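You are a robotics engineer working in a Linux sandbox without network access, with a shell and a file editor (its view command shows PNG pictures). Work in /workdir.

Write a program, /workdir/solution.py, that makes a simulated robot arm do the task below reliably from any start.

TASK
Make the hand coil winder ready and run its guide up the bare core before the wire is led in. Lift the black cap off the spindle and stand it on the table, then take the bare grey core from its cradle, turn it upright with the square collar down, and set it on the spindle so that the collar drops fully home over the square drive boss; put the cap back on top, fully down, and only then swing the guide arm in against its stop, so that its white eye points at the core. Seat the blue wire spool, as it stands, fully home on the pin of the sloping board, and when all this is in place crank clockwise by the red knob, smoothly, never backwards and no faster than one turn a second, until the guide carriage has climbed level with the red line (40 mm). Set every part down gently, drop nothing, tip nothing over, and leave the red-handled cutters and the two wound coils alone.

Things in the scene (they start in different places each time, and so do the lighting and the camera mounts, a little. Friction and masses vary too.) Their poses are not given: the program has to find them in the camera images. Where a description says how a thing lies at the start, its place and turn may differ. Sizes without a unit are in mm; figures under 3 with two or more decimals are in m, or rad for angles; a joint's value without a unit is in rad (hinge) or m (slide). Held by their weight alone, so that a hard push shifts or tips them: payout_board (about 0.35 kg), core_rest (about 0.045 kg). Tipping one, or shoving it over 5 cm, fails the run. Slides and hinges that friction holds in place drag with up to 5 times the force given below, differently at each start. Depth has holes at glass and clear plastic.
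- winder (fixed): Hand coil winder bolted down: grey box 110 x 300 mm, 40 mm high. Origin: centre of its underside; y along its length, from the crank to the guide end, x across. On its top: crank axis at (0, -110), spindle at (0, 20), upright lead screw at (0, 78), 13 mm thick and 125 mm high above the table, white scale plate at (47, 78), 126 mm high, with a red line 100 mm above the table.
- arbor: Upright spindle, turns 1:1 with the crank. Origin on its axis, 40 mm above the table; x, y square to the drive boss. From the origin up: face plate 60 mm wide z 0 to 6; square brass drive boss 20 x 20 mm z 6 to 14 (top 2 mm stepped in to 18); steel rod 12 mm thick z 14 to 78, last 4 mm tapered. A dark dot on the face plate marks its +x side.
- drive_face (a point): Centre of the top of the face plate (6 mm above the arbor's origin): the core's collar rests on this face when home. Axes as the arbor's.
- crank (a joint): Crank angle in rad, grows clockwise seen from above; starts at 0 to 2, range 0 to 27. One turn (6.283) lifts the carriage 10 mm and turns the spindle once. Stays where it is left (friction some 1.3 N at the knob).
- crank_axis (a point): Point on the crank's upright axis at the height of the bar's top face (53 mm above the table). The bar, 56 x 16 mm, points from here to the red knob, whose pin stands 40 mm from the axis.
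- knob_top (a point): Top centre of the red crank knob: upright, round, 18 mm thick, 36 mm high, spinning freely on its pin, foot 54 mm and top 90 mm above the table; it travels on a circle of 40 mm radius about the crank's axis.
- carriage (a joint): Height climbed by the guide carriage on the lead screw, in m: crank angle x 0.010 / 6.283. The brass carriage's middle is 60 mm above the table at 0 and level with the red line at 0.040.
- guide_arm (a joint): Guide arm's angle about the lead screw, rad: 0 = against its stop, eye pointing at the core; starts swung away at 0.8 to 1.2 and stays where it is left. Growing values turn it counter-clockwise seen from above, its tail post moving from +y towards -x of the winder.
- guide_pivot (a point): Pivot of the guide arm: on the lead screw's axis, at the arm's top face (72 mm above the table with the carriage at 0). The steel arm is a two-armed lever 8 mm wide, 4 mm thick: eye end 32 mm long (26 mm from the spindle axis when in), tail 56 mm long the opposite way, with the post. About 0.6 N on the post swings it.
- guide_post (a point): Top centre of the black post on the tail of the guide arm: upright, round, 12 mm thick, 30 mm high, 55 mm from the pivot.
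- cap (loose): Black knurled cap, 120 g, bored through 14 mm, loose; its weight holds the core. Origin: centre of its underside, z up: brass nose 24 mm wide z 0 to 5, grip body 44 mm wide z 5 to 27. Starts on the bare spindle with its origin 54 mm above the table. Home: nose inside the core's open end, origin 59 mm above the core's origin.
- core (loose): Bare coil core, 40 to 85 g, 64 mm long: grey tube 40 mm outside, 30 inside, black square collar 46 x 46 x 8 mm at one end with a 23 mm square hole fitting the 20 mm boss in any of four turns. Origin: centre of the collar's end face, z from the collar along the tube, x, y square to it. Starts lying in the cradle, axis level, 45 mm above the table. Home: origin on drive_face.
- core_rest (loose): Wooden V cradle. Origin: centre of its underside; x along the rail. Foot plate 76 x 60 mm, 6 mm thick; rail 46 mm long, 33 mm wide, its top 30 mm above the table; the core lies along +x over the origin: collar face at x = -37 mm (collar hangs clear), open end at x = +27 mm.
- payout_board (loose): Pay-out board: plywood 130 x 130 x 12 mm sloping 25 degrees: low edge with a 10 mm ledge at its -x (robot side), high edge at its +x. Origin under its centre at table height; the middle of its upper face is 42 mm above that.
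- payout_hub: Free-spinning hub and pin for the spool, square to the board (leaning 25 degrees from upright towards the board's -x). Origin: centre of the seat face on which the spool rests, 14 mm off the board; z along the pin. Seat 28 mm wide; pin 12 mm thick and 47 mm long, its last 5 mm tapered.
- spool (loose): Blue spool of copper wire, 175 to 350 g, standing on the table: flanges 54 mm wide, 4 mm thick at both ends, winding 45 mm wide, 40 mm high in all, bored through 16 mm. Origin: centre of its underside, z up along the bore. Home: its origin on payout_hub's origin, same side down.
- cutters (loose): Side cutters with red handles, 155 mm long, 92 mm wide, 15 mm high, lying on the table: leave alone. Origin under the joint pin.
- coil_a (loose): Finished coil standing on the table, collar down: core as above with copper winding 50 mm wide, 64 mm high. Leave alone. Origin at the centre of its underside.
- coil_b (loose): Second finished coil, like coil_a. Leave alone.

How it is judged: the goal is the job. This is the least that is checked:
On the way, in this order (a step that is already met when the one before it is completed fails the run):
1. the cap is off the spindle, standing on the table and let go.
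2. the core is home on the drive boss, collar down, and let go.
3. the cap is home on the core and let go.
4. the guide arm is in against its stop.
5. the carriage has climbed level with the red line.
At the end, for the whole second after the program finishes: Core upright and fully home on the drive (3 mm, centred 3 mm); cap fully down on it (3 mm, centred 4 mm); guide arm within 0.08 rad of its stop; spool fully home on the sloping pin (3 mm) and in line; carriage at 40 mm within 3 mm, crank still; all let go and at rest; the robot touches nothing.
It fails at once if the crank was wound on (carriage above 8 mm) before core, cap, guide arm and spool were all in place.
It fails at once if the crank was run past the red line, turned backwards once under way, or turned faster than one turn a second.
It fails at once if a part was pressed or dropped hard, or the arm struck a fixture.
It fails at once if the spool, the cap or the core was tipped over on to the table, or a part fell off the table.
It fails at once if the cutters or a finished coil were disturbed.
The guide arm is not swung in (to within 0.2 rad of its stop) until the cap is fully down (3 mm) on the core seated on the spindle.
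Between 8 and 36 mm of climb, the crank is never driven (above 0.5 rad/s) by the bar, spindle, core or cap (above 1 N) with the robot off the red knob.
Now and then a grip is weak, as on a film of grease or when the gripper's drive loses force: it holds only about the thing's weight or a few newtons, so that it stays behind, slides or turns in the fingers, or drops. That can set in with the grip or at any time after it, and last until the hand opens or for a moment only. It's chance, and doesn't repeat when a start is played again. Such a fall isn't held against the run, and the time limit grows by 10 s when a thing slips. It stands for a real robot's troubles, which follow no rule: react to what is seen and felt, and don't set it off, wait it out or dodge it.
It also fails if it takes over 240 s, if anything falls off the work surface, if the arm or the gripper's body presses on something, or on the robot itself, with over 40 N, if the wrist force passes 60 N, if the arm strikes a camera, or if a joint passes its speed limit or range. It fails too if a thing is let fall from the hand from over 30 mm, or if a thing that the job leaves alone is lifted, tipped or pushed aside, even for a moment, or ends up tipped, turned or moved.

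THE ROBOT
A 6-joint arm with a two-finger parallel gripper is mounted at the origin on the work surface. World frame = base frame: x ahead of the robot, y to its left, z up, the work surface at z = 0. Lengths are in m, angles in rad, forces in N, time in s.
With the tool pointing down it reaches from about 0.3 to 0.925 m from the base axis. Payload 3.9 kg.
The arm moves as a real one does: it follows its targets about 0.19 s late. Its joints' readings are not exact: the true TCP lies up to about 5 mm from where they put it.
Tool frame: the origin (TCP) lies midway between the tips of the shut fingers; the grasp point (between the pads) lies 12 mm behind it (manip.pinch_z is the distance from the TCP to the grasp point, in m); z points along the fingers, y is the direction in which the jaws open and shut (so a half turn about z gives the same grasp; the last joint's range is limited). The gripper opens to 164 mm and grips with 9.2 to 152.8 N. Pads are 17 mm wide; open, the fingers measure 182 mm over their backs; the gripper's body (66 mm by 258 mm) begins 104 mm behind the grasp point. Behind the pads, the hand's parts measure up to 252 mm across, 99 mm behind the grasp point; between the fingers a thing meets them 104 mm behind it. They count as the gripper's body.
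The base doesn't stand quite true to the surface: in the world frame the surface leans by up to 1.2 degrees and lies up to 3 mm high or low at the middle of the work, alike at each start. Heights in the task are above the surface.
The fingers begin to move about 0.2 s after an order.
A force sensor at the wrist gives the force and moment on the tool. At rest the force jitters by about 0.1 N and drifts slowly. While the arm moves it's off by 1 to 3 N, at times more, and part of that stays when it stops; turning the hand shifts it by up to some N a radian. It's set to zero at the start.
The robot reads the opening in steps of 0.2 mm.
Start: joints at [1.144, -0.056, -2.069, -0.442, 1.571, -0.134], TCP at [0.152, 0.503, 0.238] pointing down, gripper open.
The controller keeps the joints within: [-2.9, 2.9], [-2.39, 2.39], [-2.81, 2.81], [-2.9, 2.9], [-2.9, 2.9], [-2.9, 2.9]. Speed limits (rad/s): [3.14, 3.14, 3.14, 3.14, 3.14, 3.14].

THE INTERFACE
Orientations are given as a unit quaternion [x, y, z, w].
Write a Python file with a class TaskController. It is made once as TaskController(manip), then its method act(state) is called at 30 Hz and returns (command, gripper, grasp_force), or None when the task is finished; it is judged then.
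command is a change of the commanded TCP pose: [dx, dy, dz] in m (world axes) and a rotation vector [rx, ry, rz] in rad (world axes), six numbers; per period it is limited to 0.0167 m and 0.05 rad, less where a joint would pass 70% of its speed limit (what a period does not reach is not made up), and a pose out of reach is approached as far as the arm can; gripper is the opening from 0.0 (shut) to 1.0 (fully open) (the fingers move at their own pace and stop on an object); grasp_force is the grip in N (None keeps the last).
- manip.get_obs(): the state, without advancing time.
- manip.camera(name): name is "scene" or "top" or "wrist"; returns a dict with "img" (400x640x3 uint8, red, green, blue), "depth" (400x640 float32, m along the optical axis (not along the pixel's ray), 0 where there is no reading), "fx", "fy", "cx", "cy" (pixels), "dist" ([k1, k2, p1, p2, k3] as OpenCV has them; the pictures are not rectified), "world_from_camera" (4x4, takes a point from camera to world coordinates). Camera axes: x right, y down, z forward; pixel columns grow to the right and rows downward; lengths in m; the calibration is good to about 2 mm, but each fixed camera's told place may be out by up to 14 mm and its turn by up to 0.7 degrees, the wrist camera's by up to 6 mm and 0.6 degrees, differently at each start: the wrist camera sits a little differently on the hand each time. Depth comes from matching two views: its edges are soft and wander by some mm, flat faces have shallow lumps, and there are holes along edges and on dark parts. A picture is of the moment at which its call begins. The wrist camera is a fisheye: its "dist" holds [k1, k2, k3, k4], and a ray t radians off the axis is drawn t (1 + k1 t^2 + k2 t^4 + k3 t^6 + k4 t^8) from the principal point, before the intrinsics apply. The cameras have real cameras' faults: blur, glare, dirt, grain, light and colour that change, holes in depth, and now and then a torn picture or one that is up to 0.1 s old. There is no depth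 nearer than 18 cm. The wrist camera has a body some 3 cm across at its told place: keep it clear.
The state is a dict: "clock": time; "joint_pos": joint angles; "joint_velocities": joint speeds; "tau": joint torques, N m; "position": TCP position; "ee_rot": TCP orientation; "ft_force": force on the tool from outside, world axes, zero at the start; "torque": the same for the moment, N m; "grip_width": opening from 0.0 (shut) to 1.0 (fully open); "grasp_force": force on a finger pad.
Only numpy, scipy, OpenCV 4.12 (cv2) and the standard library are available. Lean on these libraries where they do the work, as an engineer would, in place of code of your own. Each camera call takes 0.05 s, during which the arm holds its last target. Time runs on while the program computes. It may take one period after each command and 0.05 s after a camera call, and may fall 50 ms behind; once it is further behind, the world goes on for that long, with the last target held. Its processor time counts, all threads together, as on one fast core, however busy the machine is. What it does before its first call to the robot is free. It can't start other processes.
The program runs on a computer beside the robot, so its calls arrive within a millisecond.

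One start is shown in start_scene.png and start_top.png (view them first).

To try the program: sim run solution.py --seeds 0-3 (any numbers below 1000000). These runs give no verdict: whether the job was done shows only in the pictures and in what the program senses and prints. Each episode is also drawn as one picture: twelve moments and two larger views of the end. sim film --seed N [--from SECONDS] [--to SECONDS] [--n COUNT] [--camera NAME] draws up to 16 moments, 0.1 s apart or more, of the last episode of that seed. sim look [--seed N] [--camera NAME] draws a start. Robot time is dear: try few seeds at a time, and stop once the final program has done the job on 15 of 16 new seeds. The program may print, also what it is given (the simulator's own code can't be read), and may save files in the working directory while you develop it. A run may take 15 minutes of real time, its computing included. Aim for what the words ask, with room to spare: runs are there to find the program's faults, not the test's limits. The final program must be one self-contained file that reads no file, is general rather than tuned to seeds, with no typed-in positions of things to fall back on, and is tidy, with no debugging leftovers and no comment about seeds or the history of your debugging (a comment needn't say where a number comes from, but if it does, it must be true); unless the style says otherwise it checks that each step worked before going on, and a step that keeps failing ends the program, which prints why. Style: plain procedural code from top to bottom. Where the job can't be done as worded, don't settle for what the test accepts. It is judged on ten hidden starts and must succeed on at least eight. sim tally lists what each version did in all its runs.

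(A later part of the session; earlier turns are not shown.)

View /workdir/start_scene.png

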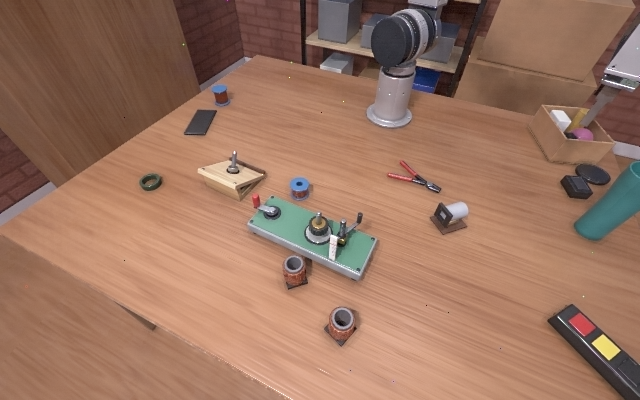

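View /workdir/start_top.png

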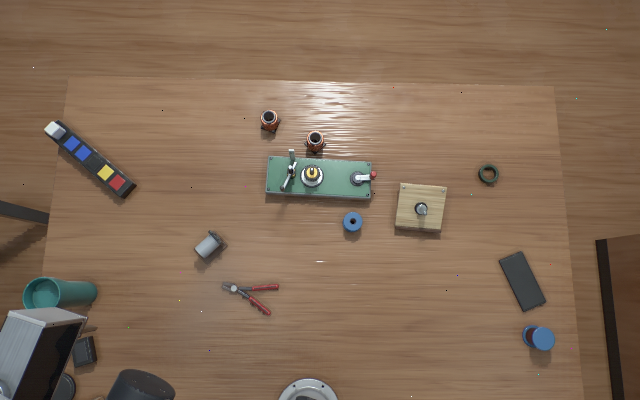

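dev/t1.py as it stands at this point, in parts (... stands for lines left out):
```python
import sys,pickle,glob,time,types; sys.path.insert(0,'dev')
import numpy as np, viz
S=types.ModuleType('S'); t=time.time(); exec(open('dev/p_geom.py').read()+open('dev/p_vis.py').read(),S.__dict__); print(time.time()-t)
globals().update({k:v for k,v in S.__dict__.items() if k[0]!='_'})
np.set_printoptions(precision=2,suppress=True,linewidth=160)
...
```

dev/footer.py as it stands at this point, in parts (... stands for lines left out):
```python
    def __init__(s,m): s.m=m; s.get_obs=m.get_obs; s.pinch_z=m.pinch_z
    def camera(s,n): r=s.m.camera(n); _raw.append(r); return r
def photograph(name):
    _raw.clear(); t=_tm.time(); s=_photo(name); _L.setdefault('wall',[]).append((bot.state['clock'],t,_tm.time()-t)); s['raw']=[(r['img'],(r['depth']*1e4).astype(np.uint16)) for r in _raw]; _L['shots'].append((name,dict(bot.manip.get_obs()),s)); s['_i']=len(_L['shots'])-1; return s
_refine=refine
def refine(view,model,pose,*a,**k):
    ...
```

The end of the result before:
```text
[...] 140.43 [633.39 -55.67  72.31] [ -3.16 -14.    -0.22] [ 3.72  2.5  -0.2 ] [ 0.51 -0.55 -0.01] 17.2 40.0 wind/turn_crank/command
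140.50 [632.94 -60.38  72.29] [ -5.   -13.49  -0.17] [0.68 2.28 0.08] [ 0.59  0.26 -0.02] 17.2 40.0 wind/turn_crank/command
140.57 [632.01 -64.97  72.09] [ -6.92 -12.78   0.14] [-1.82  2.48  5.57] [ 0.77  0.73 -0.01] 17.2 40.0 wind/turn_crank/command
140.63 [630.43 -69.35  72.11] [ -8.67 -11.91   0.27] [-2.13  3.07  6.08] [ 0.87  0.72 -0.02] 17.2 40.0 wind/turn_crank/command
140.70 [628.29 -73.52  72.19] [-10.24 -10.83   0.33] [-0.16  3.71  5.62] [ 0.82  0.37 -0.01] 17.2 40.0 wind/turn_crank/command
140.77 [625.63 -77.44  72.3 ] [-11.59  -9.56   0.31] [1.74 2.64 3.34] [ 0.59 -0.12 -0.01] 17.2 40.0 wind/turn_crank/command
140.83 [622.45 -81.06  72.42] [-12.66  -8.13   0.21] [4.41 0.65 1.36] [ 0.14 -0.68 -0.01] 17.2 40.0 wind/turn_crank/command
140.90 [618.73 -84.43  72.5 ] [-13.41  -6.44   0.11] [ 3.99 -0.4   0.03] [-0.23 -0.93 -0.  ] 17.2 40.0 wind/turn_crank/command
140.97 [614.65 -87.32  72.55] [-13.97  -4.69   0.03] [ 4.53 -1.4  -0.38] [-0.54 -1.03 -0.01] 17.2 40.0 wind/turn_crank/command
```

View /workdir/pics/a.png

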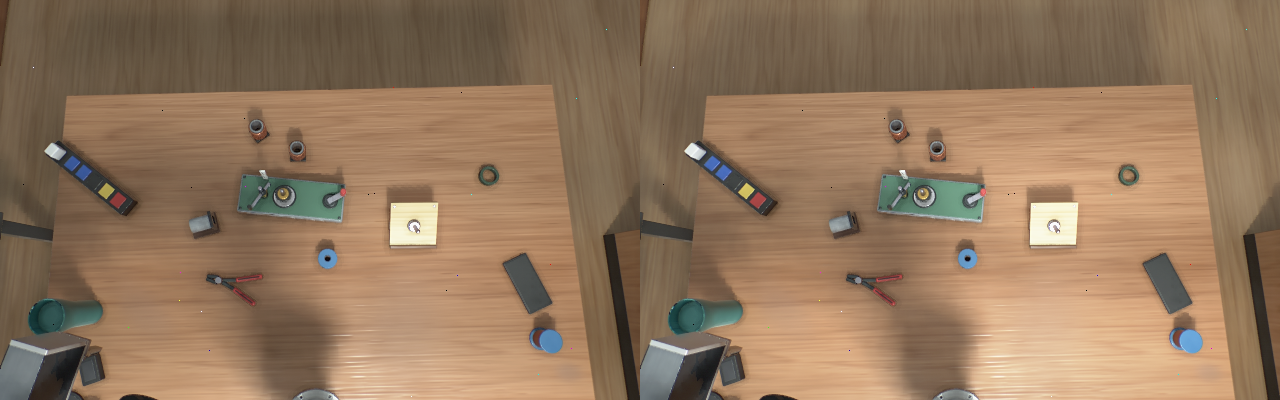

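```bash
cd /workdir; python3 - <<'EOF'
exec(open('dev/sub.py').read())
def between(f,a,b,new):
    s=open(f).read(); i=s.index(a); j=s.index(b,i) if b else len(s); open(f,'w').write(s[:i]+new+s[j:])
between('dev/p_vis.py','def photograph','def make_view','''def photograph(name):
    """One wrist picture, or for the distant top camera the median of three, which fills its holes."""
    if name == "wrist":
        return bot.manip.camera(name)
    shots = [bot.manip.camera(name) for _ in range(3)]
    low, middle, high = np.sort([shot["depth"] for shot in shots], axis=0)
    return {**shots[-1], "img": np.median([shot["img"] for shot in shots], axis=0).astype(np.uint8),
            "depth": np.where(low > 0, middle, np.where(middle > 0, (middle + high) / 2, high))}


''')
sub('dev/p_geom.py',("from types import","from collections import deque\nfrom types import"))
f='dev/p_move.py'
between(f,'def command','def ease','''def command(target):
    """One control period.  Jaws that close past the width of what they held have lost it."""
    change = np.r_[target[:3, 3] - bot.target[:3, 3], rotvec_between(bot.target, target)]
    bot.still = 0.0 if np.abs(change).max() > 1e-6 else bot.still + DT
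    bot.target = target
    yield change
    part = bot.holding
    if part is not None and jaw_gap() < 17 * MM:
        bot.holding, part.lost_at = None, bot.state["position"]
        bot.gap = part.width + 10 * MM
        raise StepFailed(f"the {part.name} slipped out of the fingers")


def hold():
    yield from command(bot.target)


def settle():
    while bot.still < 0.3 or (np.abs(bot.state["joint_velocities"]).max() > 0.005 and bot.still < 2):
        yield from hold()


''')
sub(f,("def move(goal, speed=0.25):","def move(goal, speed=0.4):"),
("""    seconds = max(np.pi / 2 * max(length / speed, swing / 1.1, np.abs(q_goal - q_start).max() / 1.1),
                  2.2 * np.sqrt(length), 0.2)""","""    acceleration = 1.0 if bot.holding else 1.6
    seconds = max(np.pi / 2 * max(length / speed, swing / 1.3, np.abs(q_goal - q_start).max() / 1.4),
                  np.pi * np.sqrt(max(length / acceleration, swing / 5) / 2), 0.1)"""),
("def travel(goal, height=TRAVEL_HEIGHT, speed=0.35):","def travel(goal, height=TRAVEL_HEIGHT, speed=0.4):"),
("TRAVEL_HEIGHT = 0.17 ","TRAVEL_HEIGHT = 0.16 "))
between(f,'def resting_force','def give_way','''def resting_force():
    yield from settle()
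    return np.mean(bot.forces, axis=0)


''')
between(f,'def slide','def look','''def slide(direction, legs, zero, load=0.0):
    """Moves along direction, yielding sideways, until it meets more than load plus the sensor's
    noise, which grows with speed.  legs are (distance from the start, speed up to there).  The arm
    lags, so on contact the target is drawn back to the hand.  Returns whether it met something."""
    gone, pace, pressing, paces = 0.0, 0.0, 0, deque([0.03], 10)
    ends = np.array([end for end, _ in legs])
    speeds = np.array([speed for _, speed in legs] + [1.5 * MM])
    for _ in range(round(30 / DT)):
        force = bot.state["ft_force"] - zero
        pressing = pressing + 1 if -force @ direction > load + 1.3 + 50 * max(paces) else 0
        if pressing >= 2:
            lead = (bot.target[:3, 3] - bot.state["position"]) @ direction + 0.05 * pace
            yield from command(shift(*(-direction * lead)) @ bot.target)
            return True
        leg = np.searchsorted(ends, gone + 1e-9)
        if leg == len(legs):
            pace = 0.0
            if max(paces) == 0:
                break
        else:
            pace = min(pace + 0.25 * DT, speeds[leg], np.sqrt(speeds[leg + 1] ** 2 + 0.3 * (ends[leg] - gone)))
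        paces.append(pace)
        advance = 0.0 if pressing else min(pace * DT, ends[-1] - gone)
        gone += advance
        step = direction * advance + give_way(force - (force @ direction) * direction)
        yield from command(shift(*step) @ bot.target)
    return False


def open_jaws(gap):
    bot.gap = gap
    for _ in range(60):
        if abs(jaw_gap() - gap) < 1.5 * MM:
            break
        yield from hold()


def close_jaws(width, squeeze, zero):
    """Grips lightly, lets the hand centre itself, then grips fully.  Returns whether the jaws
    stopped at the expected width."""
    bot.gap, bot.squeeze = 0.0, 10.0
    for i in range(22):
        if i == 10:
            bot.squeeze = squeeze
        yield from command(shift(*give_way(bot.state["ft_force"] - zero)) @ bot.target)
    return abs(jaw_gap() - width) < 4 * MM


''')
sub(f,('"""A wrist view, taken with the hand at rest and touching nothing."""','"""A wrist view, taken at rest.  The commanded pose is reckoned afresh from where the hand is."""'))
f='dev/p_task.py'
between(f,'def make_part','def lean_of','''def make_part(name, model, pose, parking, width, squeeze, pinch_at, depth, leans):
    """A loose part.  The pads hold it pinch_at up its axis, with their tips depth beyond that point.
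    leans are the least, usual and greatest angle in degrees between the fingers and the axis with
    which it can be put home.  If it has to be put down, that is done near parking."""
    return SimpleNamespace(name=name, model=model, pose=pose, parking=parking, width=width * MM, squeeze=squeeze,
                           pinch_at=pinch_at * MM, depth=depth * MM, leans=np.radians(leans),
                           round=model is not CORE, held=None, home=None, lost_at=None)


''')
sub(f,("abs(lean - part.lean)","abs(lean - part.leans[1])"),
('''        pinch_at = part.pinch_at if lean == 0 or part.model is not SPOOL else 36 * MM     # by the upper flange
        grip = (base @ turn(Z * spin) @ shift(z=pinch_at) @ turn(Y * (np.pi - lean)) @ shift(z=bot.manip.pinch_z))
''','''        grip = base @ turn(Z * spin) @ shift(z=part.pinch_at) @ turn(Y * (np.pi - lean)) @ shift(z=part.depth)
'''),
("pinch, sag = -Z * bot.manip.pinch_z,","pinch, sag = apply(part.held, Z * part.pinch_at),"),
('''    scene.cap = make_part("cap", CAP, scene.arbor @ shift(z=CAP_START), parking, 44 * MM, 30.0, 17.5 * MM, 0.0)
    scene.core = make_part("core", CORE, None, parking, 40 * MM, 40.0, 42 * MM, np.pi / 4)
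    scene.spool = make_part("spool", SPOOL, rough["spool"], rough["spool"][:3, 3], 53 * MM, 50.0, 13.8 * MM, 0.0)
''','''    scene.cap = make_part("cap", CAP, scene.arbor @ shift(z=CAP_START), parking,
                          width=44, squeeze=40, pinch_at=17, depth=11, leans=(-21, 0, 21))
    scene.core = make_part("core", CORE, None, parking,
                           width=40, squeeze=40, pinch_at=42, depth=12, leans=(-21, 45, 58))
    scene.spool = make_part("spool", SPOOL, rough["spool"], rough["spool"][:3, 3],
                            width=53, squeeze=70, pinch_at=38, depth=22, leans=(5, 20, 48))
'''))
between(f,'def grasp','def spike_through','''def grasp(grip, width, squeeze, approach):
    """Advances the open fingers the last stretch along their length, and closes them.  Returns
    the force reading from before they closed."""
    yield from open_jaws(width + 2 * JAW_ROOM)
    zero = yield from resting_force()
    yield from move(grip @ shift(z=-approach))
    if (yield from slide(grip[:3, 2], [(approach - 2 * MM, 0.045), (approach, 0.012)], zero, 1.0)):
        raise StepFailed("the fingers met something on their way in")
    zero = np.mean(bot.forces, axis=0)
    if not (yield from close_jaws(width, squeeze, zero)):
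        yield from open_jaws(width + 2 * JAW_ROOM)
        raise StepFailed("the fingers did not close on what they were sent for")
    return zero


def let_go(back_off=55 * MM, room=3 * MM):
    bot.holding = None
    yield from open_jaws(jaw_gap() + 2 * room + MM)
    yield from move(bot.target @ shift(z=-back_off), 0.15)


''')
between(f,'    points = np.vstack([obstacles(scene, part), seen])','def carry','''    grip = plan_grip(scene, part, np.vstack([obstacles(scene, part), seen]))
    if np.linalg.norm(rotvec_between(bot.target, grip)) > 0.2:
        yield from travel(grip @ STAND_BACK)
        confirm((yield from look()), part, part.pose)
        grip = plan_grip(scene, part, np.vstack([obstacles(scene, part), seen]))
    zero = yield from grasp(grip, part.width, part.squeeze, part.depth + 26 * MM)
    way_out, length = spike_through(scene, part.pose)
    bot.holding, part.held = part, inv(bot.target) @ part.pose
    expected = part.held
    yield from slide(way_out, [(7 * MM, 0.025)], zero, 8.0)
    view = yield from look()
    try:
        check_held(view, part)
        came_along = distance(part.held, expected) < 3.5 * MM
    except StepFailed:
        came_along = False
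    if not came_along:
        bot.holding = None
        yield from slide(-way_out, [(7 * MM, 0.008)], (yield from resting_force()))
        yield from open_jaws(part.width + 2 * JAW_ROOM)
        raise StepFailed(f"the {part.name} did not come along with the fingers")
    if length > 7 * MM and (yield from slide(way_out, [(length - 7 * MM, 0.06)], zero, 8.0)):
        raise StepFailed(f"the {part.name} is stuck")


''')
between(f,'    yield from carry(scene, part, shift(z=40 * MM) @ placing','def is_home','''    yield from carry(scene, part, shift(z=30 * MM) @ placing(*place))
    speed = 0.04
    for _ in range(3):
        view = yield from look()
        try:
            if check_held(view, part):
                break
        except StepFailed:
            speed = 0.008       # its place in the hand is unknown, so feel for the table
            break
        yield from move(shift(z=20 * MM) @ placing(*place), 0.1)
    zero = yield from resting_force()
    drop = bot.target[2, 3] - placing(*place)[2, 3]
    yield from move(shift(z=drop) @ placing(*place), 0.1)
    yield from slide(-scene.up, [(drop - 2.5 * MM, speed), (drop + 8 * MM, 0.005)], zero)
    part.pose = tool_pose(bot.state) @ part.held
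    yield from let_go()
    confirm((yield from look()), part, part.pose)


''')
between(f,'def thread','def fetch','''def thread(scene, part, aim, entry, stages):
    """Lowers the held part over a rod to its home, lets go and checks it.  aim measures that home
    in a view.  The descent begins entry above it; stages are (height, speed down to there)."""
    nudges = [(0, 0), (0, 0), (1.3, 0), (-1.3, 0), (0, 1.3), (0, -1.3), (0, 0)]     # in mm, one for each try
    bumped = False
    for x, y in nudges:
        view = yield from look()
        steady = check_held(view, part)
        part.home = aim(view)
        axis, height = part.home[:3, 2], apply(inv(part.home), (view.tool @ part.held)[:3, 3])[2]
        if height < HOME_WITHIN:
            break
        if not usable_grip(part):
            raise StepFailed(f"the {part.name} has turned too far in the fingers")
        zero = yield from resting_force()
        if bumped:
            height += 3 * MM
            yield from move(shift(*(3 * MM * axis)) @ bot.target)
            zero = yield from resting_force()
        if not steady:          # line it up again, and see whether it stays so
            yield from move(part.home @ shift(z=height) @ inv(part.held), 0.1)
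            bumped = False
            continue
        if height > entry:
            yield from move(part.home @ shift(z=height) @ inv(part.held), 0.15)
            height = entry
        yield from move(part.home @ shift(x * MM * bumped, y * MM * bumped, height) @ inv(part.held), 0.15)
        bumped = yield from slide(-axis, [(height - stop, speed) for stop, speed in stages if stop < height], zero)
    else:
        raise StepFailed(f"the {part.name} does not go home")
    part.pose = view.tool @ part.held
    yield from let_go()
    view = yield from look()
    confirm(view, part, part.pose)
    if not is_home(part.pose, aim(view)):
        raise StepFailed(f"the {part.name} is not fully home")


def usable_grip(part):
    return part.leans[0] < lean_of(part) < part.leans[2]


''')
sub(f,("yield from slide(way_out, length, 0.025, 10.0, (yield from resting_force()))","yield from slide(way_out, [(length, 0.03)], (yield from resting_force()), 8.0)"),
("yield from thread(scene, core, aim, [(60 * MM, 0.015), (13 * MM, 0.035), (-4 * MM, 0.005)])","yield from thread(scene, core, aim, ROD_TOP, [(64 * MM, 0.02), (12 * MM, 0.05), (-4 * MM, 0.006)])"),
("yield from thread(scene, cap, aim, [(17 * MM, 0.02), (-4 * MM, 0.005)])","yield from thread(scene, cap, aim, 17 * MM, [(7 * MM, 0.007), (2 * MM, 0.012), (-4 * MM, 0.005)])"),
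("def facing_home(home, part):\n    \"\"\"A round part's home, turned about its axis so that the hand holding it faces the usual way.\"\"\"","def facing_home(home, part, facing):\n    \"\"\"A round part's home, turned about its axis so that the camera of the hand holding it is towards facing.\"\"\""),
("now, usual = frame(home[:3, 3], axis, np.cross(axis, jaws)), frame(home[:3, 3], axis, bot.facing)\n    return home @ turn(Z * yaw_in(now, usual))","now, wanted = frame(home[:3, 3], axis, np.cross(axis, jaws)), frame(home[:3, 3], axis, facing)\n    return home @ turn(Z * yaw_in(now, wanted))"),
("facing_home(cap_home(fit_winder(view, scene)), cap)","facing_home(cap_home(fit_winder(view, scene)), cap, bot.facing)"),
("facing_home(cap_home(scene.winder), cap)","facing_home(cap_home(scene.winder), cap, bot.facing)"),
("return facing_home(scene.hub, spool)","return facing_home(scene.hub, spool, scene.hub[:3, 0])"),
('''    yield from travel(hand_above(scene.hub[:3, 3], scene.up, 0.115, 40 * MM))
    scene.hub = fit_on_table((yield from look()), BOARD, SLOPING, scene.hub, "board", ANY_WAY)
''',''),
("above = facing_home(scene.hub, spool) @ shift(z=PIN_TOP + 18 * MM)","above = facing_home(scene.hub, spool, scene.hub[:3, 0]) @ shift(z=PIN_TOP + 18 * MM)"),
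('''    yield from thread(scene, spool, aim, [(PIN_TOP + 3 * MM, 0.02), (PIN_TOP - 9 * MM, 0.008),
                                          (4 * MM, 0.02), (-4 * MM, 0.004)])''','''    scene.hub = fit_on_table((yield from look()), BOARD, SLOPING, scene.hub, "board", ANY_WAY)
    yield from thread(scene, spool, aim, PIN_TOP + 4 * MM,
                      [(PIN_TOP - 7 * MM, 0.009), (3 * MM, 0.03), (-4 * MM, 0.004)])'''),
('''    yield from move(astride(angle, 65 * MM))
    zero = yield from resting_force()
    if (yield from slide(-scene.up, 55 * MM, 0.04, 4.0, zero)):''','''    yield from move(astride(angle, 65 * MM))
    yield from move(astride(angle, 36 * MM))
    zero = yield from resting_force()
    if (yield from slide(-scene.up, [(26 * MM, 0.045)], zero, 1.0)):'''),
("count = int((angle - last) / 0.4 / DT) + 10","count = int((angle - last) / 0.6 / DT) + 10"),
("    last = min(angle, 0.08 -","    last = min(angle, 0.06 -"),
("yield from slide(inward, 9 * MM, 0.004, 4.0, (yield from resting_force()))","yield from slide(inward, [(8 * MM, 0.005)], (yield from resting_force()), 2.0)"),
("rate = min(rate + 1.5 * DT, 1.8, np.sqrt(3 * angle) + 0.02)","rate = min(rate + 2.0 * DT, 2.3, np.sqrt(4 * angle) + 0.02)"),
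('''        if abs(jaw_gap() - gripped_gap) > 1.2 * MM or np.linalg.norm(force) > 20:
            bot.gap = 34 * MM
            yield from settle()
''','''        if (abs(jaw_gap() - gripped_gap) > 1.2 * MM or bot.state["grasp_force"] < bot.squeeze / 2
                or np.linalg.norm(force) > 28):
            yield from settle()
            if jaw_gap() < 12 * MM:     # shut beside the knob: opening here could push it back
                yield from move(bot.target @ shift(z=-30 * MM), 0.1)
'''),
('''        knob = apply(crank, X * KNOB_RADIUS)
        yield from move(hand_above(knob, scene.up, 55 * MM))
        crank = fit_firmly((yield from look()), CRANK, crank, "crank", LEVEL)
        zero = yield from grasp(hand_above(apply(crank, X * KNOB_RADIUS), scene.up, 17 * MM), 18 * MM, 40.0)
''','''        grip = hand_above(apply(crank, X * KNOB_RADIUS), scene.up, 17 * MM)
        yield from move(grip @ shift(z=-45 * MM))
        zero = yield from grasp(grip, 18 * MM, 40.0, 28 * MM)
'''),
("scene.up, 0.1, 40 * MM))","scene.up, 0.1, 25 * MM))"),
("bot.gap, bot.squeeze, bot.target, bot.holding = FULL_OPENING, 30.0, None, None\n","bot.gap, bot.squeeze, bot.target, bot.holding = FULL_OPENING, 30.0, None, None\n        bot.forces, bot.still = deque(maxlen=4), 0.0\n"),
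("        bot.state = state\n","        bot.state = state\n        bot.forces.append(state[\"ft_force\"])\n"),
("else 0.0), 0.25)","else 0.0), 0.3)"),
)
sub('dev/footer.py',("s['raw']=[(r['img'],(r['depth']*1e4).astype(np.uint16)) for r in _raw]; ",""))
EOF
sh dev/build.sh; grep -n "pause\|pinch_z\|\.lean\b" solution.py; python3 -m pyflakes solution.py 2>&1 | head; sed -n '/^# -* handling/,$p' solution.py
```

```text
# ---------------------------------------------------------------- handling

JAW_ROOM = 6 * MM           # between each open finger and the part
HOME_WITHIN = 1.5 * MM
STAND_BACK = shift(-20 * MM, 0, -80 * MM)       # from a grip to where the camera sees all of the part


def make_part(name, model, pose, parking, width, squeeze, pinch_at, depth, leans):
    """A loose part.  The pads hold it pinch_at up its axis, with their tips depth beyond that point.
    leans are the least, usual and greatest angle in degrees between the fingers and the axis with
    which it can be put home.  If it has to be put down, that is done near parking."""
    return SimpleNamespace(name=name, model=model, pose=pose, parking=parking, width=width * MM, squeeze=squeeze,
                           pinch_at=pinch_at * MM, depth=depth * MM, leans=np.radians(leans),
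                           round=model is not CORE, held=None, home=None, lost_at=None)


def lean_of(part):
    """The angle between the fingers and the held part's axis; positive with the camera towards its foot."""
    return np.arctan2(-part.held[0, 2], -part.held[2, 2])


def in_reach(tool):
    """Whether the arm reaches this pose, and the ways in and out of it, with joints to spare."""
    return all(joints_for(pose, 0.12) is not None
               for start in (tool, tool @ STAND_BACK) for pose in (start, at_height(start, 0.2)))


def hand_fits(scene, tool, gap, points):
    """Whether this pose is in reach, with the hand clear of the table and the points."""
    if not in_reach(tool):
        return False
    solids, over_table = hand_solids(gap), inv(scene.table) @ tool
    lowest = min(apply(over_table, s.centre)[2] - np.abs(over_table[2, :3]) @ s.half for s in solids)
    return lowest > -MM and np.sum(surface_distance(solids, apply(inv(tool), points)) < 1.5 * MM) < 4


def plan_grip(scene, part, points):
    """The tool pose nearest to the part's usual grip that has room, whichever way the part lies."""
    axis = part.pose[:3, 2]
    base = frame(part.pose[:3, 3], axis, -bot.facing if abs(axis[2]) > 0.8 else -Z)
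    options = [(abs(lean - part.leans[1]) + 0.3 * abs(wrap(spin)), lean, spin)
               for lean in np.radians([0, 20, 35, 45, 55, 135, -20, -35, -45, -55, -135]) for spin in FULL_TURN]
    for _, lean, spin in sorted(options):
        grip = base @ turn(Z * spin) @ shift(z=part.pinch_at) @ turn(Y * (np.pi - lean)) @ shift(z=part.depth)
        if grip[2, 2] < -0.5 and abs(grip[2, 1]) < 0.5 and hand_fits(scene, grip, part.width + 2 * JAW_ROOM, points):
            return grip
    raise StepFailed(f"there is no room to grip the {part.name}")


def locate(scene, part):
    """Measures a part from just short of its grip.  Returns the view."""
    if part.lost_at is not None:
        part.pose, part.lost_at = (yield from seek(scene, part)), None
    bot.gap = part.width + 2 * JAW_ROOM
    yield from travel(plan_grip(scene, part, obstacles(scene, part)) @ STAND_BACK)
    view = yield from look()
    confirm(view, part, part.pose)
    return view


def confirm(view, part, guess):
    pose = fit_part(view, part, guess)
    if pose is None:
        part.lost_at = guess[:3, 3]
        raise StepFailed(f"the {part.name} is not where it should be")
    part.pose = pose


def grasp(grip, width, squeeze, approach):
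    """Advances the open fingers the last stretch along their length, and closes them.  Returns
    the force reading from before they closed."""
    yield from open_jaws(width + 2 * JAW_ROOM)
    zero = yield from resting_force()
    yield from move(grip @ shift(z=-approach))
    if (yield from slide(grip[:3, 2], [(approach - 2 * MM, 0.045), (approach, 0.012)], zero, 1.0)):
        raise StepFailed("the fingers met something on their way in")
    zero = np.mean(bot.forces, axis=0)
    if not (yield from close_jaws(width, squeeze, zero)):
        yield from open_jaws(width + 2 * JAW_ROOM)
        raise StepFailed("the fingers did not close on what they were sent for")
    return zero


def let_go(back_off=55 * MM, room=3 * MM):
    bot.holding = None
    yield from open_jaws(jaw_gap() + 2 * room + MM)
    yield from move(bot.target @ shift(z=-back_off), 0.15)


def spike_through(scene, pose):
    """If a part at pose is on the spindle or the pin, the way off it and how far that is."""
    for spike, top in ((scene.winder @ SPINDLE_AT, ROD_TOP), (scene.hub, PIN_TOP)):
        x, y, z = apply(inv(spike), pose[:3, 3])
        if np.hypot(x, y) < 12 * MM and -5 * MM < z < top + 5 * MM:
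            return spike[:3, 2], top - z + 10 * MM
    return scene.up, 0.0


def take(scene, part, view):
    """Grips a located part, checks that it comes along, and raises it clear of its seat."""
    seen = things_in(view, table_in(view), 5 * MM)[::3]
    seen = seen[surface_distance(part.model.solids, apply(inv(part.pose), seen)) > 8 * MM]
    grip = plan_grip(scene, part, np.vstack([obstacles(scene, part), seen]))
    if np.linalg.norm(rotvec_between(bot.target, grip)) > 0.2:
        yield from travel(grip @ STAND_BACK)
        confirm((yield from look()), part, part.pose)
        grip = plan_grip(scene, part, np.vstack([obstacles(scene, part), seen]))
    zero = yield from grasp(grip, part.width, part.squeeze, part.depth + 26 * MM)
    way_out, length = spike_through(scene, part.pose)
    bot.holding, part.held = part, inv(bot.target) @ part.pose
    expected = part.held
    yield from slide(way_out, [(7 * MM, 0.025)], zero, 8.0)
    view = yield from look()
    try:
        check_held(view, part)
        came_along = distance(part.held, expected) < 3.5 * MM
    except StepFailed:
        came_along = False
    if not came_along:
        bot.holding = None
        yield from slide(-way_out, [(7 * MM, 0.008)], (yield from resting_force()))
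        yield from open_jaws(part.width + 2 * JAW_ROOM)
        raise StepFailed(f"the {part.name} did not come along with the fingers")
    if length > 7 * MM and (yield from slide(way_out, [(length - 7 * MM, 0.06)], zero, 8.0)):
        raise StepFailed(f"the {part.name} is stuck")


def carry(scene, part, goal):
    """Takes the hand to goal, with the part no higher than what lies on the way demands."""
    start, points = bot.target[:2, 3], obstacles(scene, part)
    path = goal[:2, 3] - start
    share = np.clip((points[:, :2] - start) @ path / (path @ path + 1e-9), 0, 1)
    on_the_way = np.linalg.norm(points[:, :2] - start - share[:, None] * path, axis=1) < 65 * MM
    skin = apply(part.held, part.model.skin[part.model.few])
    turning = np.linalg.norm(rotvec_between(bot.target, goal)) > 0.6
    hang = max(np.linalg.norm(skin, axis=1).max() if turning else 0.0,
               *(-(skin @ tool[2, :3]).min() for tool in (bot.target, goal)))
    height = points[on_the_way, 2].max(initial=0.03) + hang + 12 * MM
    yield from travel(goal, max(height, goal[2, 3] if goal[2, 3] > 0.09 else 0.0, 0.12 if turning else 0.0), 0.3)


def set_down(scene, part):
    """Stands the held part on clear table, and lets go.  If it is held too far from
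    upright for that, it is laid on its side, from where a second grip can stand it up."""
    def placing(spot, heading):
        lean = lean_of(part)
        tilt = lean if abs(lean) < np.radians(62) else lean - np.sign(lean) * np.pi / 2
        tool = frame(spot, scene.up, -bot.facing) @ turn(Z * heading) @ turn(Y * (np.pi - tilt))
        skin = apply(tool @ part.held, part.model.skin[part.model.few])
        middle = apply(tool @ part.held, part.model.middle)
        return shift(*(spot - middle)[:2], spot[2] - skin[:, 2].min()) @ tool

    points = obstacles(scene, part)
    spots = scene.spots[cKDTree(points[:, :2]).query(scene.spots[:, :2])[0] > 55 * MM]
    spots = spots[np.argsort(np.linalg.norm((spots - part.parking)[:, :2], axis=1))]
    choices = ((spot, heading) for spot in spots[:150] for heading in (0, -0.8, 0.8, np.pi))
    place = next((c for c in choices if hand_fits(scene, placing(*c), part.width + 2 * JAW_ROOM, points)), None)
    if place is None:
        raise StepFailed(f"there is no clear place for the {part.name}")
    yield from carry(scene, part, shift(z=30 * MM) @ placing(*place))
    speed = 0.04
    for _ in range(3):
        view = yield from look()
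        try:
            if check_held(view, part):
                break
        except StepFailed:
            speed = 0.008       # its place in the hand is unknown, so feel for the table
            break
        yield from move(shift(z=20 * MM) @ placing(*place), 0.1)
    zero = yield from resting_force()
    drop = bot.target[2, 3] - placing(*place)[2, 3]
    yield from move(shift(z=drop) @ placing(*place), 0.1)
    yield from slide(-scene.up, [(drop - 2.5 * MM, speed), (drop + 8 * MM, 0.005)], zero)
    part.pose = tool_pose(bot.state) @ part.held
    yield from let_go()
    confirm((yield from look()), part, part.pose)


def is_home(pose, home):
    x, y, z = apply(inv(home), pose[:3, 3])
    return abs(z) < HOME_WITHIN and np.hypot(x, y) < 3 * MM and angle_between(pose[:3, 2], home[:3, 2]) < 0.07


def thread(scene, part, aim, entry, stages):
    """Lowers the held part over a rod to its home, lets go and checks it.  aim measures that home
    in a view.  The descent begins entry above it; stages are (height, speed down to there)."""
    nudges = [(0, 0), (0, 0), (1.3, 0), (-1.3, 0), (0, 1.3), (0, -1.3), (0, 0)]     # in mm, one for each try
    bumped = False
    for x, y in nudges:
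        view = yield from look()
        steady = check_held(view, part)
        part.home = aim(view)
        axis, height = part.home[:3, 2], apply(inv(part.home), (view.tool @ part.held)[:3, 3])[2]
        if height < HOME_WITHIN:
            break
        if not usable_grip(part):
            raise StepFailed(f"the {part.name} has turned too far in the fingers")
        zero = yield from resting_force()
        if bumped:
            height += 3 * MM
            yield from move(shift(*(3 * MM * axis)) @ bot.target)
            zero = yield from resting_force()
        if not steady:          # line it up again, and see whether it stays so
            yield from move(part.home @ shift(z=height) @ inv(part.held), 0.1)
            bumped = False
            continue
        if height > entry:
            yield from move(part.home @ shift(z=height) @ inv(part.held), 0.15)
            height = entry
        yield from move(part.home @ shift(x * MM * bumped, y * MM * bumped, height) @ inv(part.held), 0.15)
        bumped = yield from slide(-axis, [(height - stop, speed) for stop, speed in stages if stop < height], zero)
    else:
        raise StepFailed(f"the {part.name} does not go home")
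    part.pose = view.tool @ part.held
    yield from let_go()
    view = yield from look()
    confirm(view, part, part.pose)
    if not is_home(part.pose, aim(view)):
        raise StepFailed(f"the {part.name} is not fully home")


def usable_grip(part):
    return part.leans[0] < lean_of(part) < part.leans[2]


def fetch(scene, part, aim):
    """Gets the part into the hand with a usable grip.  Returns False if it turns out to be home."""
    for _ in range(3):
        view = yield from locate(scene, part)
        if part.home is not None and distance(part.pose, part.home) < 10 * MM and is_home(part.pose, aim(view)):
            return False
        yield from take(scene, part, view)
        if usable_grip(part):
            return True
        yield from set_down(scene, part)
    raise StepFailed(f"the {part.name} cannot be gripped the right way up")


def free_hand(scene):
    """After a failure: sets down what is held and backs away."""
    part = bot.holding
    if part is None:
        yield from open_jaws(max(bot.gap, 30 * MM))
        yield from move(bot.target @ shift(z=-min(60 * MM, max(TRAVEL_HEIGHT - bot.target[2, 3], 0))), 0.1)
    else:
        way_out, length = spike_through(scene, bot.target @ part.held)
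        yield from slide(way_out, [(length, 0.03)], (yield from resting_force()), 8.0)
        yield from set_down(scene, part)


# ---------------------------------------------------------------- the steps of the job

def survey(scene):
    """Finds the parts from above, calibrates the wrist camera and maps the table."""
    if distance(bot.target, scene.lookout) > 0.05:
        yield from travel(scene.lookout, scene.lookout[2, 3])
        yield from settle()
    top = make_view(photograph("top"), "top")
    ground, rough = height_map(top), {}
    for name, model, rest, turns in [("winder", WINDER, STANDING, np.radians(np.arange(0, 360, 6))),
                                     ("core", CORE, IN_CRADLE, FULL_TURN), ("spool", SPOOL, STANDING, [0.0]),
                                     ("board", BOARD, SLOPING, FULL_TURN)]:
        rough[name], misfit = search(ground, model, rest, turns)
        if misfit > 0.5:
            raise StepFailed(f"the top camera does not see the {name}")

    bot.facing, bot.gap, bot.correction = -rough["winder"][:3, 1], FULL_OPENING, np.eye(4)
    yield from travel(frame(rough["core"][:3, 3] + 0.155 * Z, -Z, Y) @ shift(x=-40 * MM))
    over_core = yield from look()
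    across, views = hand_above(apply(rough["winder"], np.array([-0.07, 0.04, 0])), Z, 0.2), []
    for pose in (across @ turn(-Z * np.pi / 2), across):
        yield from travel(pose)
        views.append((yield from look()))
    calibrate_wrist_camera(views)
    views = [make_view(view.shot, "wrist", view.tool, bot.correction) for view in (*views, over_core)]
    scene.table = table_in(views[0])
    scene.winder = fit_on_table(views[0], WINDER, STANDING, rough["winder"], "winder", LEVEL)
    scene.up, bot.facing = scene.table[:3, 2], -scene.winder[:3, 1]
    crank = fit_crank(views[0], scene.winder)
    scene.arbor = scene.winder @ SPINDLE_AT @ turn(Z * yaw_in(scene.winder, crank))

    levelled = scene.table @ inv(ground.table)
    scene.top_error = scene.winder[:3, 3] - (levelled @ rough["winder"])[:3, 3]
    rough = {name: shift(*scene.top_error) @ levelled @ pose for name, pose in rough.items()}
    scene.hub = rough["board"]
    parking = apply(scene.winder, np.array([-0.15, 0.04, 0]))       # the hand's body clears the spindle there
    scene.cap = make_part("cap", CAP, scene.arbor @ shift(z=CAP_START), parking,
                          width=44, squeeze=40, pinch_at=17, depth=11, leans=(-21, 0, 21))
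    scene.core = make_part("core", CORE, None, parking,
                           width=40, squeeze=40, pinch_at=42, depth=12, leans=(-21, 45, 58))
    scene.spool = make_part("spool", SPOOL, rough["spool"], rough["spool"][:3, 3],
                            width=53, squeeze=70, pinch_at=38, depth=22, leans=(5, 20, 48))
    scene.parts = scene.cap, scene.core, scene.spool
    confirm(views[2], scene.core, rough["core"])

    from_top = things_in(top, scene.table, 12 * MM) + scene.top_error
    for model, pose in ((WINDER, scene.winder), (BOARD, scene.hub)):
        from_top = from_top[np.any(np.abs(apply(inv(pose), from_top) - model.middle)
                                   > model.high - model.middle + 12 * MM, axis=1)]
    fixed = np.vstack([from_top] + [things_in(view, scene.table, 5 * MM)[::3] for view in views])
    for part in scene.parts:
        fixed = fixed[surface_distance(part.model.solids, apply(inv(part.pose), fixed))
                      > (5 if part is scene.cap else 20) * MM]
    cradle = frame(apply(scene.core.pose, Z * 37 * MM) - 45 * MM * scene.up, scene.up, scene.core.pose[:3, 2])
    scene.fixed = np.vstack([fixed] + [apply(pose, model.skin[model.normals[:, 2] > -0.5][::3]) for model, pose
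                                       in ((WINDER, scene.winder), (BOARD, scene.hub), (CRADLE, cradle))])
    seen = np.vstack([apply(inv(scene.table), view.points[scene_pixels(view)][::11]) for view in views])
    cells = np.unique(np.rint(seen[np.abs(seen[:, 2]) < 2 * MM, :2] / 0.015), axis=0) * 0.015
    scene.spots = apply(scene.table, np.column_stack([cells, np.zeros(len(cells))]))


def park_cap(scene):
    cap = scene.cap

    def standing():
        return abs(apply(inv(scene.table), cap.pose[:3, 3])[2]) < 4 * MM and cap.pose[:3, 2] @ scene.up > 0.99

    for _ in range(3):
        view = yield from locate(scene, cap)
        if not standing():
            yield from take(scene, cap, view)
            yield from set_down(scene, cap)
        if standing():
            return
    raise StepFailed("the cap does not stand on the table")


def seat_core(scene):
    core = scene.core

    def aim(view):
        """Of the four turns that fit the boss, the one nearest to the core's own."""
        arbor = fit_winder(view, scene) @ SPINDLE_AT @ turn(Z * yaw_in(scene.winder, scene.arbor))
        yaw = yaw_in(arbor, view.tool @ core.held)
        return arbor @ turn(Z * (yaw - wrap(yaw, np.pi / 2))) @ shift(z=DRIVE_FACE)

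    if not (yield from fetch(scene, core, aim)):
        return
    tools = [scene.arbor @ turn(Z * k * np.pi / 2) @ shift(z=ROD_TOP + 16 * MM) @ inv(core.held) for k in range(4)]
    tools = [tool for tool in tools if in_reach(tool)]
    if not tools:
        raise StepFailed("the spindle is out of reach")
    # The hand leans over the crank, away from the lead screw.
    yield from carry(scene, core, max(tools, key=lambda tool: np.cross(scene.up, tool[:3, 1]) @ bot.facing))
    yield from thread(scene, core, aim, ROD_TOP, [(64 * MM, 0.02), (12 * MM, 0.05), (-4 * MM, 0.006)])


def cap_home(winder):
    return frame(apply(winder @ SPINDLE_AT, Z * (DRIVE_FACE + CAP_ON_CORE)), winder[:3, 2], bot.facing)


def facing_home(home, part, facing):
    """A round part's home, turned about its axis so that the camera of the hand holding it is towards facing."""
    axis = home[:3, 2]
    jaws = (home @ inv(part.held))[:3, 1]
    now, wanted = frame(home[:3, 3], axis, np.cross(axis, jaws)), frame(home[:3, 3], axis, facing)
    return home @ turn(Z * yaw_in(now, wanted))


def replace_cap(scene):
    cap = scene.cap

    def aim(view):
        return facing_home(cap_home(fit_winder(view, scene)), cap, bot.facing)

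    if not (yield from fetch(scene, cap, aim)):
        return
    above = facing_home(cap_home(scene.winder), cap, bot.facing) @ shift(z=32 * MM) @ inv(cap.held)
    yield from carry(scene, cap, above @ shift(x=-45 * MM))
    yield from thread(scene, cap, aim, 17 * MM, [(7 * MM, 0.007), (2 * MM, 0.012), (-4 * MM, 0.005)])


def look_at_guide(scene):
    """Also checks the cap, which must be home before the guide arm or the crank is moved."""
    bot.gap = 30 * MM
    yield from travel(hand_above((scene.winder @ GUIDE_AT)[:3, 3], scene.up, 0.11, 25 * MM))
    view = yield from look()
    winder = fit_winder(view, scene)
    cap = fit_part(view, scene.cap, cap_home(winder))
    if cap is None or not is_home(cap, cap_home(winder)):
        raise StepFailed("the cap is no longer home")
    return fit_guide(view, winder)


def swing_guide_in(scene):
    """Pushes the post round with one of the two open fingers, and feels for the stop."""
    def astride(angle, height):
        return pivot @ turn(Z * angle) @ shift(0, POST_RADIUS, height) @ turn(Z * np.pi / 2) @ turn(Y * np.pi)

    arm, angle, _ = yield from look_at_guide(scene)
    pivot = arm @ turn(-Z * angle)
    yield from move(astride(angle, 65 * MM))
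    yield from move(astride(angle, 36 * MM))
    zero = yield from resting_force()
    if (yield from slide(-scene.up, [(26 * MM, 0.045)], zero, 1.0)):
        raise StepFailed("the fingers met something beside the guide post")
    last = min(angle, 0.06 - (jaw_gap() / 2 - 6 * MM) / POST_RADIUS)     # leaves the post just short of the stop
    count = int((angle - last) / 0.6 / DT) + 10
    for i in range(1, count + 1):
        yield from command(astride(angle + (last - angle) * ease(i / count), 10 * MM))
        if np.linalg.norm(bot.state["ft_force"] - zero) > 10:
            break
    inward = pivot[:3, 0]
    yield from slide(inward, [(8 * MM, 0.005)], (yield from resting_force()), 2.0)
    yield from move(shift(*(-5 * MM * inward)) @ bot.target)
    yield from move(bot.target @ shift(z=-40 * MM))
    _, angle, _ = yield from look_at_guide(scene)
    note(f"guide arm at {angle:.3f} rad")
    if abs(angle) > 0.04:
        raise StepFailed("the guide arm is not against its stop")


def seat_spool(scene):
    spool = scene.spool

    def aim(view):
        scene.hub = fit_firmly(view, BOARD, scene.hub, "board")
        return facing_home(scene.hub, spool, scene.hub[:3, 0])

    if not (yield from fetch(scene, spool, aim)):
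        return
    above = facing_home(scene.hub, spool, scene.hub[:3, 0]) @ shift(z=PIN_TOP + 18 * MM) @ inv(spool.held)
    yield from carry(scene, spool, above @ shift(x=-45 * MM))
    scene.hub = fit_on_table((yield from look()), BOARD, SLOPING, scene.hub, "board", ANY_WAY)
    yield from thread(scene, spool, aim, PIN_TOP + 4 * MM,
                      [(PIN_TOP - 7 * MM, 0.009), (3 * MM, 0.03), (-4 * MM, 0.004)])


def turn_crank(crank, angle, zero):
    """Takes the gripped knob clockwise round its circle, yielding to forces across the path."""
    axis, arm, gripped_gap = crank[:3, 2], crank[:3, 0] * KNOB_RADIUS, jaw_gap()
    rate = 0.0
    while angle > 0:
        rate = min(rate + 2.0 * DT, 2.3, np.sqrt(4 * angle) + 0.02)
        angle -= rate * DT
        force = bot.state["ft_force"] - zero
        outward = unit(apply(turn(axis * rate * ARM_LAG), arm))
        step = apply(turn(-axis * rate * DT), arm) - arm
        arm = arm + step
        step = step + give_way((force @ outward) * outward + (force @ axis) * axis)
        yield from command(shift(*step) @ bot.target)
        if (abs(jaw_gap() - gripped_gap) > 1.2 * MM or bot.state["grasp_force"] < bot.squeeze / 2
                or np.linalg.norm(force) > 28):
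            yield from settle()
            if jaw_gap() < 12 * MM:     # shut beside the knob: opening here could push it back
                yield from move(bot.target @ shift(z=-30 * MM), 0.1)
            raise StepFailed("the knob slipped in the fingers or jammed")
    yield from settle()


def wind(scene):
    """The carriage's height tells how many turns are left, and the crank's heading the exact angle."""
    _, angle, climb = yield from look_at_guide(scene)
    if abs(angle) > 0.06:
        raise StepFailed("the guide arm is no longer against its stop")
    if climb < RED_LINE - MM:
        yield from travel(hand_above((scene.winder @ CRANK_AT)[:3, 3], scene.up, 0.1, 25 * MM))
        view = yield from look()
        winder = fit_winder(view, scene)
        crank = fit_crank(view, winder)
        wound = climb / CLIMB_PER_RAD + wrap(-yaw_in(winder, crank) - climb / CLIMB_PER_RAD)
        grip = hand_above(apply(crank, X * KNOB_RADIUS), scene.up, 17 * MM)
        yield from move(grip @ shift(z=-45 * MM))
        zero = yield from grasp(grip, 18 * MM, 40.0, 28 * MM)
        yield from turn_crank(crank, RED_LINE / CLIMB_PER_RAD - wound, zero)
        yield from let_go()
        _, _, climb = yield from look_at_guide(scene)
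    note(f"carriage at {climb / MM:.1f} mm")
    if abs(climb - RED_LINE) > 1.5 * MM:
        raise StepFailed("the carriage is not level with the red line")


def note(text):
    print(f"{bot.state['clock']:6.1f} s  {text}")


def job():
    """Runs the steps in order; each is tried again from a free hand until it works or has failed too often."""
    scene = SimpleNamespace(lookout=bot.target)
    for step in (survey, park_cap, seat_core, replace_cap, swing_guide_in, seat_spool, wind):
        for attempt in range(5):
            try:
                if attempt:
                    yield from free_hand(scene)
                yield from step(scene)
                break
            except StepFailed as reason:
                note(f"{step.__name__}: {reason}")
        else:
            note(f"giving up: {step.__name__} keeps failing")
            return
        note(f"{step.__name__}: done")


class TaskController:
    def __init__(self, manip):
        bot.manip, bot.rays, bot.correction = manip, {}, np.eye(4)
        bot.gap, bot.squeeze, bot.target, bot.holding = FULL_OPENING, 30.0, None, None
        bot.forces, bot.still = deque(maxlen=4), 0.0
        self.commands = job()

    def act(self, state):
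        bot.state = state
        bot.forces.append(state["ft_force"])
        if bot.target is None:
            bot.target = tool_pose(state)
        change = next(self.commands, None)
        return None if change is None else (change, bot.gap / FULL_OPENING, bot.squeeze)
```

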